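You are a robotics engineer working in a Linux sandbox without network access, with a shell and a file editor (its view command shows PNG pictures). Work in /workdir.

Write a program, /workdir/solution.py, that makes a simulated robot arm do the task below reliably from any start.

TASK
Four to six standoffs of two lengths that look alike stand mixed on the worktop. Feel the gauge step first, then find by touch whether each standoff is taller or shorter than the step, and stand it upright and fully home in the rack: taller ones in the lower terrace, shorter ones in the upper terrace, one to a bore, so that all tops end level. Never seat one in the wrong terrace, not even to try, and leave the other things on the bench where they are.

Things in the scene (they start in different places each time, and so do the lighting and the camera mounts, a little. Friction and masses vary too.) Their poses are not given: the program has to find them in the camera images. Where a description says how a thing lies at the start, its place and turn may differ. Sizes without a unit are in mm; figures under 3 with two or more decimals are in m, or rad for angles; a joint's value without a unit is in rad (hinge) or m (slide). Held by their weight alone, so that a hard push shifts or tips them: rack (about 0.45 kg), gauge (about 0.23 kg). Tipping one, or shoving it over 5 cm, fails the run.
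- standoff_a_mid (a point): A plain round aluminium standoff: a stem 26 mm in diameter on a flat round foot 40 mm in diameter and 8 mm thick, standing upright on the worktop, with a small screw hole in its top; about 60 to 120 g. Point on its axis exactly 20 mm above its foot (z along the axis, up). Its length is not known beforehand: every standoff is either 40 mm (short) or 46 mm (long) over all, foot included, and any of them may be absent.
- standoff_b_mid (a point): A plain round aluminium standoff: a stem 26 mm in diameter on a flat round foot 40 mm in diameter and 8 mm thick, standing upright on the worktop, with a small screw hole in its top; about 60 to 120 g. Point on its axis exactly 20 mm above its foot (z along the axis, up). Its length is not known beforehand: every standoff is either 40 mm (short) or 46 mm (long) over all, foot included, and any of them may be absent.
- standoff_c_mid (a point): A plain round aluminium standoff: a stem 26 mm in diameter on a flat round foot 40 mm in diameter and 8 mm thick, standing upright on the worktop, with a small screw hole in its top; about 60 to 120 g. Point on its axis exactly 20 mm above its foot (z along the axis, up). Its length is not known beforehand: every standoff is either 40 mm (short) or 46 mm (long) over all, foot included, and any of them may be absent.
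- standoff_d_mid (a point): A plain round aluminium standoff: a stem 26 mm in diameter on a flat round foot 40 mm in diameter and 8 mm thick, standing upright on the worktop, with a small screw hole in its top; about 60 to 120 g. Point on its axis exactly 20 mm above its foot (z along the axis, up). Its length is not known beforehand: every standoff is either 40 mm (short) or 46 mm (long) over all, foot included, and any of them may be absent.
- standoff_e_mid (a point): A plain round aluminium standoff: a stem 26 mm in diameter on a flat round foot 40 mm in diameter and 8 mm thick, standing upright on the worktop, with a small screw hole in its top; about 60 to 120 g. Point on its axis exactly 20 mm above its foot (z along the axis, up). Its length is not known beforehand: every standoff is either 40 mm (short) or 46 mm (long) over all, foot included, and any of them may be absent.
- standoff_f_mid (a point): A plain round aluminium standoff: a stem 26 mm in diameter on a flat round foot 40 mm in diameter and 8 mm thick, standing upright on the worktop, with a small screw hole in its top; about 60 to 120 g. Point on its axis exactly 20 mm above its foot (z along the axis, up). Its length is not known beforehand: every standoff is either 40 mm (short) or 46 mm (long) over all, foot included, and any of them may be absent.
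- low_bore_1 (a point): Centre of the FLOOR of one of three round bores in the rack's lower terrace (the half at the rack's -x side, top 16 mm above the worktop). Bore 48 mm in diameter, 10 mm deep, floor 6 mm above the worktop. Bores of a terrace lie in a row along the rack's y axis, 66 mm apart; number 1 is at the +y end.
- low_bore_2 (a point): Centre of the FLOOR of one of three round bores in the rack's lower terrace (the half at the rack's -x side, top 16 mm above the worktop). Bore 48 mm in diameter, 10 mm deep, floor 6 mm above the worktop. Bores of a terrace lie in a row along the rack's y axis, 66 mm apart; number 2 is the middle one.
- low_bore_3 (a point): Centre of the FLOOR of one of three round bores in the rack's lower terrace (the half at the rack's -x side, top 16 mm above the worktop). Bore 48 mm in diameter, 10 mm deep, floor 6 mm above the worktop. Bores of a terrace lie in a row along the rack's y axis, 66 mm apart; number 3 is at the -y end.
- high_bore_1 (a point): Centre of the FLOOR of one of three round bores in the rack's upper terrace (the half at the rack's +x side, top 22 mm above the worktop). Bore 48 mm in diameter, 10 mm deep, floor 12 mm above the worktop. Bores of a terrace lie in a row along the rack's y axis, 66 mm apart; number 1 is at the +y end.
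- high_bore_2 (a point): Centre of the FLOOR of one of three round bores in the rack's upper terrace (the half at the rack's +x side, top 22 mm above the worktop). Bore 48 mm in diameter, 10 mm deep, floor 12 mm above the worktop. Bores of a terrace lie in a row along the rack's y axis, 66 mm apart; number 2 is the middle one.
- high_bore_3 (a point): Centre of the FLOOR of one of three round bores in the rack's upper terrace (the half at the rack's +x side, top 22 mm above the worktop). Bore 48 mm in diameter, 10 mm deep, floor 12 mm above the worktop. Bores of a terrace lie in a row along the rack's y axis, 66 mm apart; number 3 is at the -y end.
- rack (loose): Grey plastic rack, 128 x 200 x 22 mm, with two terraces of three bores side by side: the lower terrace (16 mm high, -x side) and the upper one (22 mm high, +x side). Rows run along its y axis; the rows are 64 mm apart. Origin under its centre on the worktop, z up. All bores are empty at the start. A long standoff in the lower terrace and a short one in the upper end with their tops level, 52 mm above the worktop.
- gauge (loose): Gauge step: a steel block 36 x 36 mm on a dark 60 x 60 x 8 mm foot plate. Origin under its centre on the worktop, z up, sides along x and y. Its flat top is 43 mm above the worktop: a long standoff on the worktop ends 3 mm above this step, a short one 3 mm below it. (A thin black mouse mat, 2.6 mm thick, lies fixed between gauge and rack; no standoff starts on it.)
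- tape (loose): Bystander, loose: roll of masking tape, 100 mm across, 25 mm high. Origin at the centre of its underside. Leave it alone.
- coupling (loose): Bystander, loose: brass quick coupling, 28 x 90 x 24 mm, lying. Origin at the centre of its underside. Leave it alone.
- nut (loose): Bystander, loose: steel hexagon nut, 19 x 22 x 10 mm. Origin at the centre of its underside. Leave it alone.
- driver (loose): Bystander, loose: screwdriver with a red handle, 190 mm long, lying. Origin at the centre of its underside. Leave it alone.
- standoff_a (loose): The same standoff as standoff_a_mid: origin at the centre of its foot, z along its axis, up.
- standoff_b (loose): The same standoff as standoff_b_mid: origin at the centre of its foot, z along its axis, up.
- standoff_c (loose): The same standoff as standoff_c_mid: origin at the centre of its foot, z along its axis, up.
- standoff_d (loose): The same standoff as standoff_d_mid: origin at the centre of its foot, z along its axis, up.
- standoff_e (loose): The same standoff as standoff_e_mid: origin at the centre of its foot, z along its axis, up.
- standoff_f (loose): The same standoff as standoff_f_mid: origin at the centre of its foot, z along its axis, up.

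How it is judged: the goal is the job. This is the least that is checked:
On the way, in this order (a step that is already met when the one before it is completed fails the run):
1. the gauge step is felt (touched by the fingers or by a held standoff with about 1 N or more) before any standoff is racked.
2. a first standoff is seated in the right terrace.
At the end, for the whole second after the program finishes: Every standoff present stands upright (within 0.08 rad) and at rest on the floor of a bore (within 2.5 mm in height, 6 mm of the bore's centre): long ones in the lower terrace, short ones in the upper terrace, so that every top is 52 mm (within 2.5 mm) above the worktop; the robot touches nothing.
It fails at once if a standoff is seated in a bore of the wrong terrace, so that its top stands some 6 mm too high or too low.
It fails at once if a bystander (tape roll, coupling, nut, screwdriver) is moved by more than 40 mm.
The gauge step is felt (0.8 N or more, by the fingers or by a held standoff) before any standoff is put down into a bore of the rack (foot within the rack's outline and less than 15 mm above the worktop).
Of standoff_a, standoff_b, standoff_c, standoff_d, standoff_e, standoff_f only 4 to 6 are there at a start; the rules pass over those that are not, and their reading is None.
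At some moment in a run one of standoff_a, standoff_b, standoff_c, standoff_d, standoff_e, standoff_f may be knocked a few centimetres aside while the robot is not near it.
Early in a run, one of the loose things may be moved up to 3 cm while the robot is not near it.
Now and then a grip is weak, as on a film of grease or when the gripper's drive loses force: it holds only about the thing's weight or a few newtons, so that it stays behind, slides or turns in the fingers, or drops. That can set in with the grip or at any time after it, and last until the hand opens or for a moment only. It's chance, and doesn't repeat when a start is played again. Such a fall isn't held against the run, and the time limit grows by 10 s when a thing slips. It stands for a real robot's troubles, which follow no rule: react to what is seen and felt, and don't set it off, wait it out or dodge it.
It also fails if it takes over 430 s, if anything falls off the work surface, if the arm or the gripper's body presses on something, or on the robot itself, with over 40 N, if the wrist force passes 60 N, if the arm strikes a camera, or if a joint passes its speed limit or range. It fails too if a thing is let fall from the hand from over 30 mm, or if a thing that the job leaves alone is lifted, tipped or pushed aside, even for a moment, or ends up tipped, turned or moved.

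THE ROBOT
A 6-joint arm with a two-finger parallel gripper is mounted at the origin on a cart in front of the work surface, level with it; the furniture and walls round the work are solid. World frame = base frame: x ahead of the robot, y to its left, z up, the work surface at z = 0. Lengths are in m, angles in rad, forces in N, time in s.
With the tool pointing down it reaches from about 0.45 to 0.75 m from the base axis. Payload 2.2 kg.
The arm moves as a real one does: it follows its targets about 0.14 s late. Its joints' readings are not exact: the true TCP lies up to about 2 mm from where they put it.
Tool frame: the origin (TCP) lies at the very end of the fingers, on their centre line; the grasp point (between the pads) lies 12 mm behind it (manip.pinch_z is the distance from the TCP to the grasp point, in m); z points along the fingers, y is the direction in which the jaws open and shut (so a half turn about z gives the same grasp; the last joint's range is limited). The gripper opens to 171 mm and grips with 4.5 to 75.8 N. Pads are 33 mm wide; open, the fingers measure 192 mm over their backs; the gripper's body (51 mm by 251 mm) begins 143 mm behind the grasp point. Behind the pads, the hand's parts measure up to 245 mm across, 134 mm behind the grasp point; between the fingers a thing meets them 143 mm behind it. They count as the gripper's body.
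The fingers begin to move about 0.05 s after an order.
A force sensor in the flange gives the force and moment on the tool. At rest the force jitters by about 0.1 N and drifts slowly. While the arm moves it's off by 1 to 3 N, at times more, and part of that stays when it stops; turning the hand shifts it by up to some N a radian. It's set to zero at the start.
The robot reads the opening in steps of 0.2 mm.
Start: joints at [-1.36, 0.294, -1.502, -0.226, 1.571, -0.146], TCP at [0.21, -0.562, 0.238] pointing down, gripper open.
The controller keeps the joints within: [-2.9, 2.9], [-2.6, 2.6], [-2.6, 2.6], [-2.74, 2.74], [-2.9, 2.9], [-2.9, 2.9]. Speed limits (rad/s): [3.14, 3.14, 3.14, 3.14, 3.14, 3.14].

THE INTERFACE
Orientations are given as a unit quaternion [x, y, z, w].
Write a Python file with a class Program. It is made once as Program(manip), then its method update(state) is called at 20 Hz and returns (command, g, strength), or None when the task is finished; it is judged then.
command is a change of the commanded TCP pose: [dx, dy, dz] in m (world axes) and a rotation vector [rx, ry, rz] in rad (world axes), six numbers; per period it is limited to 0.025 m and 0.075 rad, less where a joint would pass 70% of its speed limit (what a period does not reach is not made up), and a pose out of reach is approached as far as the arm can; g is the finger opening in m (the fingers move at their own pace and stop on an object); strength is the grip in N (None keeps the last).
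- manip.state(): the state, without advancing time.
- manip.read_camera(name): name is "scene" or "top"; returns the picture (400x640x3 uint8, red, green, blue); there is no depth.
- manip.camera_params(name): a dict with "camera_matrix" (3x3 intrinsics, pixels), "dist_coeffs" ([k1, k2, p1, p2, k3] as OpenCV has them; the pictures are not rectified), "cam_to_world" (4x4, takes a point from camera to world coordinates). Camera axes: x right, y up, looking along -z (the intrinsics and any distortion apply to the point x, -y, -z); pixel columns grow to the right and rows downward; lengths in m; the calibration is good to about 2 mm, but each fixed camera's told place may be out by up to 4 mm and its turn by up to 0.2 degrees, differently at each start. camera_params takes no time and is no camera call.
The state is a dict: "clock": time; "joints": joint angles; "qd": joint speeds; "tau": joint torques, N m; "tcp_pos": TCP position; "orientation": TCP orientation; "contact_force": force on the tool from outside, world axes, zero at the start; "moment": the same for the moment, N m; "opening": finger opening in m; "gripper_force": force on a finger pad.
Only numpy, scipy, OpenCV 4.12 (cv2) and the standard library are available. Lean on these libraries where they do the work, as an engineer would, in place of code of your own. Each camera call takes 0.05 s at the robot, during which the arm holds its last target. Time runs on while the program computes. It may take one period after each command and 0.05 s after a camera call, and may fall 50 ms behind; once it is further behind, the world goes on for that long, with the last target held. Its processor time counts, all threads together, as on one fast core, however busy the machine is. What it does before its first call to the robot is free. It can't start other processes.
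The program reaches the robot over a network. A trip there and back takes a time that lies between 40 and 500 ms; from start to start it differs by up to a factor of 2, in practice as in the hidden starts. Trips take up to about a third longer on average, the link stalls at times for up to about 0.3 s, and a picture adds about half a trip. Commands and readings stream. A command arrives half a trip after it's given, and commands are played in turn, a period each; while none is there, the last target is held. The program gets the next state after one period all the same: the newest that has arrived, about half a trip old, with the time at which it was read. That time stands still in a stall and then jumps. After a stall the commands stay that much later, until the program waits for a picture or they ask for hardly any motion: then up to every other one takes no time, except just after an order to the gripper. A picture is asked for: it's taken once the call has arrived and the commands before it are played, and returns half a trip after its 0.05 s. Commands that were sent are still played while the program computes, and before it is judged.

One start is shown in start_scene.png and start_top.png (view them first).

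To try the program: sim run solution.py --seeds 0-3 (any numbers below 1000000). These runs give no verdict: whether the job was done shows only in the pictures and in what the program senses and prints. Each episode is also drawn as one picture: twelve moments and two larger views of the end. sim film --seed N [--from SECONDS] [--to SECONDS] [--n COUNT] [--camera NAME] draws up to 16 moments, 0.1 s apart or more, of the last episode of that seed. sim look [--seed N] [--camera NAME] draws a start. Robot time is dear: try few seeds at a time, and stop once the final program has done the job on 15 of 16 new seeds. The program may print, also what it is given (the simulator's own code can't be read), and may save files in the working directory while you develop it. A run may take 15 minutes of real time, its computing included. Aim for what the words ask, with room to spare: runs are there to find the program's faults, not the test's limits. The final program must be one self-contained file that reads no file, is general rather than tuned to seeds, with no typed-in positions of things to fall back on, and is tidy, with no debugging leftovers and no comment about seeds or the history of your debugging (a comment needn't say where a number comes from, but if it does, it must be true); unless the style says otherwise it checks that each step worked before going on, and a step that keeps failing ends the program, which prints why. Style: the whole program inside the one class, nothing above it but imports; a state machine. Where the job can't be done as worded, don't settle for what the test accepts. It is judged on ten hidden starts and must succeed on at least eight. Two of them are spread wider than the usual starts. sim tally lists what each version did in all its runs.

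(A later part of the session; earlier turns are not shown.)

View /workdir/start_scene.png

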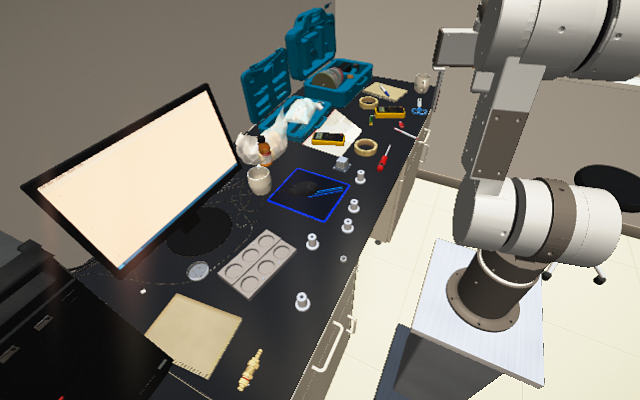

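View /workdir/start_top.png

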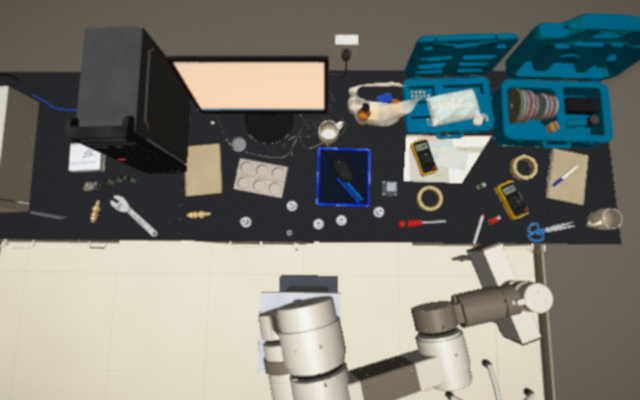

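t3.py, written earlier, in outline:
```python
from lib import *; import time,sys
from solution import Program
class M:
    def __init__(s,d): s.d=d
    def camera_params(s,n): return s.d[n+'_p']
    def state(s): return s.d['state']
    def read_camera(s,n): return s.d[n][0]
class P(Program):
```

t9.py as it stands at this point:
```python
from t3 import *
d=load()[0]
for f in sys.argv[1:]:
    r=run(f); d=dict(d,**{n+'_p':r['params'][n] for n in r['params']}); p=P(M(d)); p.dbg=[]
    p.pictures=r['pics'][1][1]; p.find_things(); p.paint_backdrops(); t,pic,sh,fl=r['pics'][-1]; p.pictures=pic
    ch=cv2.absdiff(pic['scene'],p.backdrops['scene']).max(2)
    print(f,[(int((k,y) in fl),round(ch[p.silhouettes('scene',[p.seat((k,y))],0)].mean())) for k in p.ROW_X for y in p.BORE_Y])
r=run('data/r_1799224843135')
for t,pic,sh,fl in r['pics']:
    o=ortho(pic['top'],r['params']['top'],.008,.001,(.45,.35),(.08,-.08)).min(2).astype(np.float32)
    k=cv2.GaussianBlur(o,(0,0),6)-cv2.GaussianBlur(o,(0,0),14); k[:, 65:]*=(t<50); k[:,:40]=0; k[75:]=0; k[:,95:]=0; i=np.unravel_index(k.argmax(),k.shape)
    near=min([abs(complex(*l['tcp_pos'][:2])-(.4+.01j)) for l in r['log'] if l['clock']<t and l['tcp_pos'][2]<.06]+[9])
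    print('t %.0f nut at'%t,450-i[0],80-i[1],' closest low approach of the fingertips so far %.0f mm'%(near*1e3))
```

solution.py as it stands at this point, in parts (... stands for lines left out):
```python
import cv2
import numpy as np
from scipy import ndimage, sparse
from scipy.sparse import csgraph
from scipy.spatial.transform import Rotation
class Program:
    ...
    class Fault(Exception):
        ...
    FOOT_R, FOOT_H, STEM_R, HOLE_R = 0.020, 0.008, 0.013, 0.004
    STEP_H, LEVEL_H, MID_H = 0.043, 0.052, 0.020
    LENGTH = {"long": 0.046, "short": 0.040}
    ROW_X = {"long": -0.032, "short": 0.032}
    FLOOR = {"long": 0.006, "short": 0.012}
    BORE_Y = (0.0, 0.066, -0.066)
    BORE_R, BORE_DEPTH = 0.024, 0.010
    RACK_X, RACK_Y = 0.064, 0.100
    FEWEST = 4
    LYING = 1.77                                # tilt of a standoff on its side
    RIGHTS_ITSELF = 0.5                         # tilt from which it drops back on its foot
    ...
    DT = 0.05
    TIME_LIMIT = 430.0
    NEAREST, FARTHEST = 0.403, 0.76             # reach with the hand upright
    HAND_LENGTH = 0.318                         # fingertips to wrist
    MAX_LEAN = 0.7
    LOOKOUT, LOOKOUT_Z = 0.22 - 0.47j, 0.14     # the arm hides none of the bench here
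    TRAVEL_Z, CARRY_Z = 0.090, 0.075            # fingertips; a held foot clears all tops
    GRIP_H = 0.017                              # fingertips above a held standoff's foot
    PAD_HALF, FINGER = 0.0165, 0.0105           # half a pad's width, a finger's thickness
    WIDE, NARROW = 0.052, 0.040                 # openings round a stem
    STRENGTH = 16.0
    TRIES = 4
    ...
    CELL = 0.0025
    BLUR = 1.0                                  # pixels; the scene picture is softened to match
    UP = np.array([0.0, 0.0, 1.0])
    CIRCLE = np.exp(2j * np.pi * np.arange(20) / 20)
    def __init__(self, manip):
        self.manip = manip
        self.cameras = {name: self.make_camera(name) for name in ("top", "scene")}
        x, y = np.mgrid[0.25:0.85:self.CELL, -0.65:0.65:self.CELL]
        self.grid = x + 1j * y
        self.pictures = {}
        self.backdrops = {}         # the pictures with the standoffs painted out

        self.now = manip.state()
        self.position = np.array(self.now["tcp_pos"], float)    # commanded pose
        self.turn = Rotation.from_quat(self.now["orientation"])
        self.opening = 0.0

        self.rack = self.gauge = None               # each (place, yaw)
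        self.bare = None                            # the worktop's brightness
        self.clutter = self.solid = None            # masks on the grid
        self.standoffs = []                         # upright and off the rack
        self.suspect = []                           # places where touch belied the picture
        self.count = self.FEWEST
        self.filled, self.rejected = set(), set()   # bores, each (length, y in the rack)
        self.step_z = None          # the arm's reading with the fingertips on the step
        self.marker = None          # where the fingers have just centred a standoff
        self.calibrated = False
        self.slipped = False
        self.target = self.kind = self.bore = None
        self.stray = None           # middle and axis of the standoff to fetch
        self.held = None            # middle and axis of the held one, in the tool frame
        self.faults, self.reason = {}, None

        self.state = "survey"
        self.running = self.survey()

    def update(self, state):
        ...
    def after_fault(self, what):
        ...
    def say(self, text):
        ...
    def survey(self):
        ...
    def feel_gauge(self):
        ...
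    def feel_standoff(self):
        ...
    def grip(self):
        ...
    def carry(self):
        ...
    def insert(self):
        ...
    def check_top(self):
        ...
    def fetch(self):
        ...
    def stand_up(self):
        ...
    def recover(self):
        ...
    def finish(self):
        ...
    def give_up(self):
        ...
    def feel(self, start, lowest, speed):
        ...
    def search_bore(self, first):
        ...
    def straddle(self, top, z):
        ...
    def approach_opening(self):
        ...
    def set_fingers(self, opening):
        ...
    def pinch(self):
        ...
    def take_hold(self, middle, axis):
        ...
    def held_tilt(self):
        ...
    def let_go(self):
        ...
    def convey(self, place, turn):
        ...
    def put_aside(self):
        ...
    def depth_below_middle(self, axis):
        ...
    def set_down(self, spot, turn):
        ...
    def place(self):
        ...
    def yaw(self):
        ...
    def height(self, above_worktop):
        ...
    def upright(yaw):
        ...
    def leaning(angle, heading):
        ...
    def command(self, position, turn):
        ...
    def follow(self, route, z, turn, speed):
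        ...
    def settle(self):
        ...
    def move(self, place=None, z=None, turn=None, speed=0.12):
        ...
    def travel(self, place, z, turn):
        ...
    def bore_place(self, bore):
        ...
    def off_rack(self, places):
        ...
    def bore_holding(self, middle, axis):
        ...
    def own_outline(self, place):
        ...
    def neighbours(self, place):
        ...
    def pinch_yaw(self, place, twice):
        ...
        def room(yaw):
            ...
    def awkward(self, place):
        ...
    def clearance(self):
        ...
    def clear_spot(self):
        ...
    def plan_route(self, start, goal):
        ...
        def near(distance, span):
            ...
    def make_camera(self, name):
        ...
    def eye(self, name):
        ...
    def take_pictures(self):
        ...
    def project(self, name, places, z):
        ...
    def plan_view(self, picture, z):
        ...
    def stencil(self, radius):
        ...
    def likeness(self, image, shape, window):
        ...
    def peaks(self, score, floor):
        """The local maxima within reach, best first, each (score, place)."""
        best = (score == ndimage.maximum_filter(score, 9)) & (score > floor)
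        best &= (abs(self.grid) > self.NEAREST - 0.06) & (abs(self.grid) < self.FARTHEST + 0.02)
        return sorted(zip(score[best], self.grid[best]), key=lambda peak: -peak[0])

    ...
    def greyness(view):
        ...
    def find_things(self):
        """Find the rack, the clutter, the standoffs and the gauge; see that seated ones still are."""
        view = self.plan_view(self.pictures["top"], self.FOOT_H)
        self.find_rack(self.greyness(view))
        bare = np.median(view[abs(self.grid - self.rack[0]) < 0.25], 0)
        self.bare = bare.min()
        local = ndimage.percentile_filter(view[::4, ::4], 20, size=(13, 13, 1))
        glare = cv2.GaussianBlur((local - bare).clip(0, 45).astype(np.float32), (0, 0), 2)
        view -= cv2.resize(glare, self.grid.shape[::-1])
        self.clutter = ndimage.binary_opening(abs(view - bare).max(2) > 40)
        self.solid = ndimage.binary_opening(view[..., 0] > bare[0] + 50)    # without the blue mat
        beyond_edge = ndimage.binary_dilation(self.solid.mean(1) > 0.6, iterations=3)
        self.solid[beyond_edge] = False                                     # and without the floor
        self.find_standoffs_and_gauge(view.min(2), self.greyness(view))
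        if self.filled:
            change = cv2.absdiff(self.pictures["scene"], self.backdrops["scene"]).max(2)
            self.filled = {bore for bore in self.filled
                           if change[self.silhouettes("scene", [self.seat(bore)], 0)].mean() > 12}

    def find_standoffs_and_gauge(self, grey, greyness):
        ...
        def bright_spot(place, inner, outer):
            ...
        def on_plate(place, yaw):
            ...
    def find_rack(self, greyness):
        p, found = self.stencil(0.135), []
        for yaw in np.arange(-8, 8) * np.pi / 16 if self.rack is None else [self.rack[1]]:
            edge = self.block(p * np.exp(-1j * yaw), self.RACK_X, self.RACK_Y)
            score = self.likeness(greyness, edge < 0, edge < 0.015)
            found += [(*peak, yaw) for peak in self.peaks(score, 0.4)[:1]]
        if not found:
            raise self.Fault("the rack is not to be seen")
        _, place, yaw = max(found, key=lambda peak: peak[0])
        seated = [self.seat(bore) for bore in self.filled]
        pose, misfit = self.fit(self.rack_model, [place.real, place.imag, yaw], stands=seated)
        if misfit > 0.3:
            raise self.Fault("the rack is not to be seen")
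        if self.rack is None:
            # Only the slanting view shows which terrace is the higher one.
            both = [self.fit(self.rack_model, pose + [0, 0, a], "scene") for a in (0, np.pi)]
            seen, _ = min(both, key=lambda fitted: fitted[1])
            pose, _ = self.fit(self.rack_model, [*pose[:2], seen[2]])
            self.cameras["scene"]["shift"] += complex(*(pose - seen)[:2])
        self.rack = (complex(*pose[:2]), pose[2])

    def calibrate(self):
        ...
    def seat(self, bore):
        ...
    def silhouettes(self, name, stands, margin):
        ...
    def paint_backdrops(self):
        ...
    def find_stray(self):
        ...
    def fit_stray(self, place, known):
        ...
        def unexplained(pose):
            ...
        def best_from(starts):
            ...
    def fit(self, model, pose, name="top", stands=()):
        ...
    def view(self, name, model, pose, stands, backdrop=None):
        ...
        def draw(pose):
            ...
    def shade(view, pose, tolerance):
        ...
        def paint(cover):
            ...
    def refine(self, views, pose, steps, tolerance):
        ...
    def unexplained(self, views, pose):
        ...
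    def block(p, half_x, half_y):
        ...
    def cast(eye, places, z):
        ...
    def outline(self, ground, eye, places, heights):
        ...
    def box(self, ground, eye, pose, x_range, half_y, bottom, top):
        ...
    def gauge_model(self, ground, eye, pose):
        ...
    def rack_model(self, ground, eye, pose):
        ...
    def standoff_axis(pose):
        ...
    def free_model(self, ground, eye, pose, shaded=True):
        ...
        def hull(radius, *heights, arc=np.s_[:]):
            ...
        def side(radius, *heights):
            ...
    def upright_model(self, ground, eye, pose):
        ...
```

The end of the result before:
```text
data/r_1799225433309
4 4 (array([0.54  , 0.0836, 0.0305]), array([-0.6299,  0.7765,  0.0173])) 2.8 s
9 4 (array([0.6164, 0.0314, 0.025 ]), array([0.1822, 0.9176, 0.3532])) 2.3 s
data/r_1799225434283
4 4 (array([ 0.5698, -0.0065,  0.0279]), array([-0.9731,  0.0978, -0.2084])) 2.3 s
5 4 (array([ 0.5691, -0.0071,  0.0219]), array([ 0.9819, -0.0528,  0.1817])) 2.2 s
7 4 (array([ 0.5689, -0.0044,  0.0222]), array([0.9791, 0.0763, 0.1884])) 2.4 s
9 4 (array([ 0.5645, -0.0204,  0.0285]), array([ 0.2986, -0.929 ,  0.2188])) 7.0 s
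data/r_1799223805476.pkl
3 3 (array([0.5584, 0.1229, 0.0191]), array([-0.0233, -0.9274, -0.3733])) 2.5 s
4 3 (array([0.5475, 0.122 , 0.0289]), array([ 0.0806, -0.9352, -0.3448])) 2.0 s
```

```bash
cd /workdir && python3 - <<'E'
s=open('solution.py').read()
def rep(a,b):
    global s
    assert s.count(a)==1,a
    s=s.replace(a,b)
rep("""        self.solid = ndimage.binary_opening(view[..., 0] > bare[0] + 50)    # without the blue mat
        beyond_edge = ndimage.binary_dilation(self.solid.mean(1) > 0.6, iterations=3)
        self.solid[beyond_edge] = False                                     # and without the floor
""","""        self.solid = ndimage.binary_opening(view[..., 0] > bare[0] + 50)    # without the blue mat
        self.on_bench = ~ndimage.binary_dilation(self.solid.mean(1) > 0.6, iterations=3)[:, None]
        self.solid &= self.on_bench                                         # and without the floor
""")
rep("""        self.clutter = self.solid = None            # masks on the grid
""","""        self.clutter = self.solid = None            # masks on the grid
        self.on_bench = True
""")
rep("""        \"\"\"The local maxima within reach, best first, each (score, place).\"\"\"
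        best = (score == ndimage.maximum_filter(score, 9)) & (score > floor)
""","""        \"\"\"The local maxima on the bench and within reach, best first, each (score, place).\"\"\"
        best = (score == ndimage.maximum_filter(score, 9)) & (score > floor) & self.on_bench
""")
rep("""            both = [self.fit(self.rack_model, pose + [0, 0, a], "scene") for a in (0, np.pi)]
""","""            both = [self.fit(self.rack_model, pose + [0, 0, a], "scene") for a in (0, np.pi)]
            both += [self.fit(self.rack_model, seen + [0, 0, np.pi], "scene") for seen, _ in both]
""")
open('solution.py','w').write(s)
E
cat > t9.py <<'E'
from t3 import *
from multiprocessing import Pool
D=load()
def one(i):
    d=D[i]; p=P(M(d)); p.dbg=[]; p.take_pictures(); t=time.process_time(); p.find_things(); t=time.process_time()-t
    acc=[r[2] for r in p.dbg if r[0]=='uprt' and any(abs(complex(*r[1])-q)<1e-6 for q in p.standoffs)]
    rej=[(round(float(r[2]),2),r[1].round(2).tolist()) for r in p.dbg if r[0]=='uprt' and r[2]<.33 and not any(abs(complex(*r[1])-q)<.02 for q in p.standoffs+[p.gauge[0]])]
    xs=p.grid[:,0].real[~p.on_bench[:,0]]
    return ' '.join(map(str,(i,len(p.standoffs),'%.1fs'%t,'acc %.2f'%max(acc),'rack %.2f flip %.2f/%.2f | %.2f/%.2f yaw %.2f'%(*[p.dbg[k][2] for k in (0,1,4,2,3)],p.rack[1]),'off',xs[xs<.55].max(initial=0).round(3),xs[xs>.55].min(initial=1).round(3),rej)))
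print('\n'.join(Pool(4).map(one,range(len(D)))))
E
OMP_NUM_THREADS=1 python3 t9.py
```

```text
0 6 1.5s acc 0.10 rack 0.07 flip 0.06/0.07 | 0.17/0.17 yaw 0.02 off 0.36 1.0 []
1 4 1.3s acc 0.11 rack 0.06 flip 0.05/0.05 | 0.18/0.18 yaw 0.17 off 0.355 1.0 [(0.24, [0.63, -0.44])]
2 5 1.5s acc 0.08 rack 0.08 flip 0.07/0.07 | 0.22/0.22 yaw -0.17 off 0.355 1.0 [(0.3, [0.64, -0.45])]
3 6 1.3s acc 0.11 rack 0.10 flip 0.07/0.07 | 0.18/0.18 yaw 6.37 off 0.358 1.0 []
4 6 1.5s acc 0.10 rack 0.07 flip 0.06/0.06 | 0.21/0.21 yaw -0.01 off 0.355 1.0 [(0.29, [0.64, -0.44])]
5 6 1.4s acc 0.10 rack 0.08 flip 0.08/0.08 | 0.24/0.24 yaw -0.18 off 0.353 1.0 [(0.2, [0.57, 0.44])]
6 4 1.5s acc 0.08 rack 0.07 flip 0.07/0.07 | 0.17/0.17 yaw 0.03 off 0.35 1.0 []
7 5 1.2s acc 0.10 rack 0.06 flip 0.05/0.05 | 0.20/0.20 yaw 0.12 off 0.355 1.0 [(0.18, [0.64, -0.44])]
8 5 1.2s acc 0.12 rack 0.08 flip 0.07/0.07 | 0.25/0.25 yaw 6.04 off 0.355 1.0 []
9 4 1.2s acc 0.09 rack 0.07 flip 0.06/0.06 | 0.18/0.18 yaw 0.18 off 0.358 1.0 [(0.3, [0.64, -0.44])]
10 5 1.3s acc 0.09 rack 0.08 flip 0.06/0.06 | 0.21/0.21 yaw 6.13 off 0.355 1.0 []
11 6 1.1s acc 0.11 rack 0.07 flip 0.09/0.09 | 0.21/0.20 yaw -0.04 off 0.35 1.0 []
12 5 1.4s acc 0.08 rack 0.07 flip 0.08/0.08 | 0.22/0.22 yaw -0.29 off 0.342 1.0 []
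13 4 1.4s acc 0.10 rack 0.06 flip 0.06/0.06 | 0.21/0.21 yaw -0.02 off 0.353 1.0 [(0.3, [0.63, -0.43])]
14 5 1.2s acc 0.12 rack 0.07 flip 0.06/0.06 | 0.21/0.21 yaw 6.21 off 0.353 1.0 [(0.29, [0.63, -0.44])]
15 5 1.5s acc 0.09 rack 0.07 flip 0.06/0.06 | 0.19/0.19 yaw -0.12 off 0.36 1.0 []
16 6 1.3s acc 0.09 rack 0.07 flip 0.05/0.05 | 0.19/0.19 yaw 6.40 off 0.35 1.0 [(0.31, [0.63, -0.44])]
17 5 1.4s acc 0.09 rack 0.07 flip 0.07/0.07 | 0.20/0.20 yaw 6.18 off 0.358 1.0 []
18 4 1.4s acc 0.11 rack 0.06 flip 0.06/0.06 | 0.18/0.18 yaw -0.27 off 0.353 1.0 []
19 5 1.6s acc 0.12 rack 0.07 flip 0.08/0.08 | 0.20/0.20 yaw -0.00 off 0.358 1.0 []
20 4 1.2s acc 0.10 rack 0.06 flip 0.08/0.08 | 0.19/0.19 yaw 6.07 off 0.353 1.0 []
21 4 1.2s acc 0.12 rack 0.07 flip 0.07/0.07 | 0.20/0.20 yaw 6.14 off 0.355 1.0 []
22 5 1.3s acc 0.11 rack 0.09 flip 0.10/0.10 | 0.20/0.20 yaw 6.03 off 0.358 1.0 []
23 6 1.2s acc 0.11 rack 0.07 flip 0.08/0.08 | 0.20/0.20 yaw -0.05 off 0.35 1.0 []
24 5 1.3s acc 0.10 rack 0.07 flip 0.15/0.15 | 0.24/0.23 yaw -0.29 off 0.36 1.0 [(0.26, [0.65, -0.44])]
25 4 1.3s acc 0.11 rack 0.06 flip 0.07/0.07 | 0.20/0.20 yaw 6.27 off 0.35 1.0 [(0.24, [0.64, -0.45])]
26 6 1.3s acc 0.09 rack 0.07 flip 0.07/0.07 | 0.21/0.21 yaw -0.05 off 0.36 1.0 [(0.32, [0.64, -0.44])]
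27 5 1.4s acc 0.09 rack 0.07 flip 0.09/0.09 | 0.24/0.23 yaw 6.01 off 0.35 1.0 []
28 4 1.3s acc 0.07 rack 0.08 flip 0.06/0.06 | 0.20/0.20 yaw 0.14 off 0.355 1.0 []
29 5 1.3s acc 0.10 rack 0.07 flip 0.07/0.07 | 0.19/0.19 yaw 6.09 off 0.355 1.0 []
30 5 1.4s acc 0.10 rack 0.06 flip 0.05/0.05 | 0.17/0.17 yaw 0.21 off 0.358 1.0 []
31 4 1.5s acc 0.12 rack 0.08 flip 0.06/0.06 | 0.20/0.20 yaw -0.27 off 0.353 1.0 [(0.26, [0.64, -0.44])]
```

```bash
cd /workdir && python3 - <<'E'
s=open('solution.py').read()
def rep(a,b):
    global s
    assert s.count(a)==1,a
    s=s.replace(a,b)
rep("""            both += [self.fit(self.rack_model, seen + [0, 0, np.pi], "scene") for seen, _ in both]
""","")
rep("""        self.on_bench = ~ndimage.binary_dilation(self.solid.mean(1) > 0.6, iterations=3)[:, None]
        self.solid &= self.on_bench                                         # and without the floor
""","""        self.on_bench = self.solid.mean(1, keepdims=True) < 0.6
        self.solid &= ndimage.minimum_filter1d(self.on_bench, 7, axis=0)    # and without the floor
""")
rep("""        self.clutter = self.solid = None            # masks on the grid
        self.on_bench = True
""","""        self.clutter = self.solid = None            # masks on the grid
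        self.on_bench = np.ones(self.grid.shape, bool)
""")
open('solution.py','w').write(s)
E
sed -i "s/rack %.2f flip %.2f\/%.2f | %.2f\/%.2f yaw %.2f'%(\*\[p.dbg\[k\]\[2\] for k in (0,1,4,2,3)\]/rack %.2f flip %.2f\/%.2f yaw %.2f'%(*[p.dbg[k][2] for k in (0,1,2)]/" t9.py
OMP_NUM_THREADS=1 python3 t9.py | cut -c1-120; python3 -m pyflakes solution.py 2>&1 | head; grep -n "DBG\|dbg\|seed" solution.py; for c in $(grep -oP "^    \K[A-Z_, ]+(?= =)" solution.py | tr ',' ' '); do n=$(grep -c "self\.$c\b" solution.py); [ $n = 0 ] && echo unused $c; done; awk 'length>110' solution.py
```

```bash
cd /workdir && time sim run solution.py --seeds 200-203 2>&1 | tee final_200.txt
```

```text
0 6 1.2s acc 0.10 rack 0.07 flip 0.06/0.17 yaw 0.02 off 0.353 1.0 []
1 4 1.1s acc 0.11 rack 0.06 flip 0.05/0.18 yaw 0.17 off 0.348 1.0 [(0.24, [0.63, -0.44])]
2 5 1.1s acc 0.08 rack 0.08 flip 0.07/0.22 yaw -0.17 off 0.348 1.0 [(0.3, [0.64, -0.45])]
3 6 1.1s acc 0.11 rack 0.10 flip 0.07/0.18 yaw 0.09 off 0.35 1.0 []
4 6 1.3s acc 0.10 rack 0.07 flip 0.06/0.21 yaw -0.01 off 0.348 1.0 [(0.29, [0.64, -0.44])]
5 6 1.2s acc 0.10 rack 0.08 flip 0.08/0.24 yaw -0.18 off 0.345 1.0 [(0.2, [0.57, 0.44])]
6 4 1.3s acc 0.08 rack 0.07 flip 0.07/0.17 yaw 0.03 off 0.342 1.0 []
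7 5 1.0s acc 0.10 rack 0.06 flip 0.05/0.20 yaw 0.12 off 0.348 1.0 [(0.18, [0.64, -0.44])]
8 5 1.1s acc 0.12 rack 0.08 flip 0.07/0.25 yaw -0.24 off 0.348 1.0 []
9 4 1.0s acc 0.09 rack 0.07 flip 0.06/0.18 yaw 0.18 off 0.35 1.0 [(0.3, [0.64, -0.44])]
10 5 1.2s acc 0.09 rack 0.08 flip 0.06/0.21 yaw -0.15 off 0.348 1.0 []
11 6 1.1s acc 0.11 rack 0.07 flip 0.09/0.21 yaw -0.04 off 0.342 1.0 []
12 5 1.2s acc 0.08 rack 0.07 flip 0.08/0.22 yaw -0.29 off 0.338 1.0 []
13 4 1.2s acc 0.10 rack 0.06 flip 0.06/0.21 yaw -0.02 off 0.345 1.0 [(0.3, [0.63, -0.43])]
14 5 1.0s acc 0.12 rack 0.07 flip 0.06/0.21 yaw -0.08 off 0.345 1.0 [(0.29, [0.63, -0.44])]
15 5 1.1s acc 0.09 rack 0.07 flip 0.06/0.19 yaw -0.12 off 0.353 1.0 []
16 6 1.2s acc 0.09 rack 0.07 flip 0.05/0.19 yaw 0.12 off 0.342 1.0 [(0.31, [0.63, -0.44])]
17 5 1.2s acc 0.09 rack 0.07 flip 0.07/0.20 yaw -0.10 off 0.35 1.0 []
18 4 1.1s acc 0.11 rack 0.06 flip 0.06/0.18 yaw -0.27 off 0.345 1.0 []
19 5 1.3s acc 0.12 rack 0.07 flip 0.08/0.20 yaw -0.00 off 0.35 1.0 []
20 4 1.0s acc 0.10 rack 0.06 flip 0.08/0.19 yaw -0.21 off 0.345 1.0 []
21 4 1.0s acc 0.12 rack 0.07 flip 0.07/0.20 yaw -0.14 off 0.348 1.0 []
22 5 1.1s acc 0.11 rack 0.09 flip 0.10/0.20 yaw -0.25 off 0.35 1.0 []
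23 6 1.0s acc 0.11 rack 0.07 flip 0.08/0.20 yaw -0.05 off 0.342 1.0 []
24 5 1.1s acc 0.10 rack 0.07 flip 0.15/0.24 yaw -0.29 off 0.353 1.0 [(0.26, [0.65, -0.44])]
25 4 1.1s acc 0.11 rack 0.06 flip 0.07/0.20 yaw -0.01 off 0.342 1.0 [(0.24, [0.64, -0.45])]
26 6 1.1s acc 0.09 rack 0.07 flip 0.07/0.21 yaw -0.05 off 0.353 1.0 [(0.32, [0.64, -0.44])]
27 5 1.2s acc 0.09 rack 0.07 flip 0.09/0.24 yaw -0.27 off 0.342 1.0 []
28 4 1.0s acc 0.07 rack 0.08 flip 0.06/0.20 yaw 0.14 off 0.348 1.0 []
29 5 1.0s acc 0.10 rack 0.07 flip 0.07/0.19 yaw -0.19 off 0.348 1.0 []
30 5 1.1s acc 0.10 rack 0.06 flip 0.05/0.17 yaw 0.21 off 0.35 1.0 []
31 4 1.2s acc 0.12 rack 0.08 flip 0.06/0.20 yaw -0.27 off 0.345 1.0 [(0.26, [0.64, -0.44])]
```

```text
seed 200: ran (176.83 s, 4.36 s of it while the program computed)
  peaks (forces smoothed over 0.04 s; joint_speed as a share of its limit): {'wrist_N': 14.61, 'joint_speed': 0.5}
  printed:
      11.7 s  gauge step felt at 43.3 mm
      22.5 s  top +2.9 mm from the step: long
      35.6 s  cameras shifted by -0.2, +3.2 mm
      43.7 s  top +2.9 mm from the step: long
      65.7 s  seated, top -0.1 mm from level
      78.7 s  top -3.0 mm from the step: short
     101.4 s  seated, top -0.0 mm from level
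     113.7 s  top -3.1 mm from the step: short
     136.8 s  seated, top -0.1 mm from level
     147.5 s  top +2.9 mm from the step: long
     170.7 s  seated, top -0.1 mm from level
     175.3 s  done: 4 standoffs seated
seed 201: ran (243.81 s, 4.45 s of it while the program computed)
  peaks (forces smoothed over 0.04 s; joint_speed as a share of its limit): {'wrist_N': 18.03, 'joint_speed': 0.56}
  printed:
      11.2 s  gauge step felt at 43.3 mm
      21.6 s  top -3.1 mm from the step: short
      33.1 s  cameras shifted by +0.6, -1.8 mm
      41.5 s  top -3.1 mm from the step: short
      53.3 s  carry: the standoff slipped from the fingers
      68.5 s  top -3.1 mm from the step: short
      96.8 s  seated, top -0.1 mm from level
     110.5 s  top -3.1 mm from the step: short
     131.9 s  seated, top -0.1 mm from level
     146.1 s  top -3.1 mm from the step: short
     167.2 s  seated, top -0.1 mm from level
     179.9 s  top +2.9 mm from the step: long
     202.7 s  seated, top -0.1 mm from level
     214.6 s  top +2.9 mm from the step: long
     237.7 s  seated, top -0.1 mm from level
     242.1 s  done: 5 standoffs seated
seed 202: ran (272.22 s, 5.12 s of it while the program computed)
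  peaks (forces smoothed over 0.04 s; joint_speed as a share of its limit): {'wrist_N': 14.2, 'joint_speed': 0.56}
  printed:
      11.3 s  gauge step felt at 43.3 mm
      21.1 s  top +2.9 mm from the step: long
      33.7 s  cameras shifted by -3.1, +1.7 mm
      40.9 s  top +2.9 mm from the step: long
      62.2 s  seated, top -0.1 mm from level
      74.0 s  top -3.1 mm from the step: short
      98.1 s  seated, top -0.0 mm from level
     109.6 s  top +2.9 mm from the step: long
     131.2 s  seated, top -0.1 mm from level
     143.2 s  top -3.1 mm from the step: short
     165.9 s  seated, top -0.0 mm from level
     178.0 s  top -3.0 mm from the step: short
     202.8 s  seated, top -0.0 mm from level
     207.0 s  fetching a standoff tilted by 0.00 rad to a clear spot
     243.4 s  top +2.9 mm from the step: long
     266.0 s  seated, top -0.0 mm from level
     270.7 s  done: 6 standoffs seated
seed 203: ran (230.42 s, 4.97 s of it while the program computed)
  peaks (forces smoothed over 0.04 s; joint_speed as a share of its limit): {'wrist_N': 18.3, 'joint_speed': 0.55}
  printed:
      12.4 s  gauge step felt at 43.3 mm
      25.3 s  feel_standoff: no top felt where a standoff was seen
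      39.1 s  top -3.1 mm from the step: short
      52.1 s  cameras shifted by +1.3, -5.1 mm
      60.8 s  top -3.1 mm from the step: short
      84.6 s  seated, top -0.0 mm from level
      96.3 s  top +2.9 mm from the step: long
     121.6 s  seated, top -0.1 mm from level
     134.4 s  top -3.1 mm from the step: short
     159.0 s  seated, top -0.1 mm from level
     162.9 s  fetching a standoff tilted by 0.00 rad to a clear spot
     199.7 s  top +2.9 mm from the step: long
     223.5 s  seated, top -0.1 mm from level
     228.8 s  done: 4 standoffs seated
seed 200 drawn, picture: /workdir/pics/film_56_200.png
seed 201 drawn, picture: /workdir/pics/film_56_201.png
seed 202 drawn, picture: /workdir/pics/film_56_202.png
seed 203 drawn, picture: /workdir/pics/film_56_203.png
4 run

real	3m5.332s
user	0m0.027s
sys	0m0.009s
```

View /workdir/pics/film_56_200.png

View /workdir/pics/film_56_201.png

View /workdir/pics/film_56_202.png

View /workdir/pics/film_56_203.png

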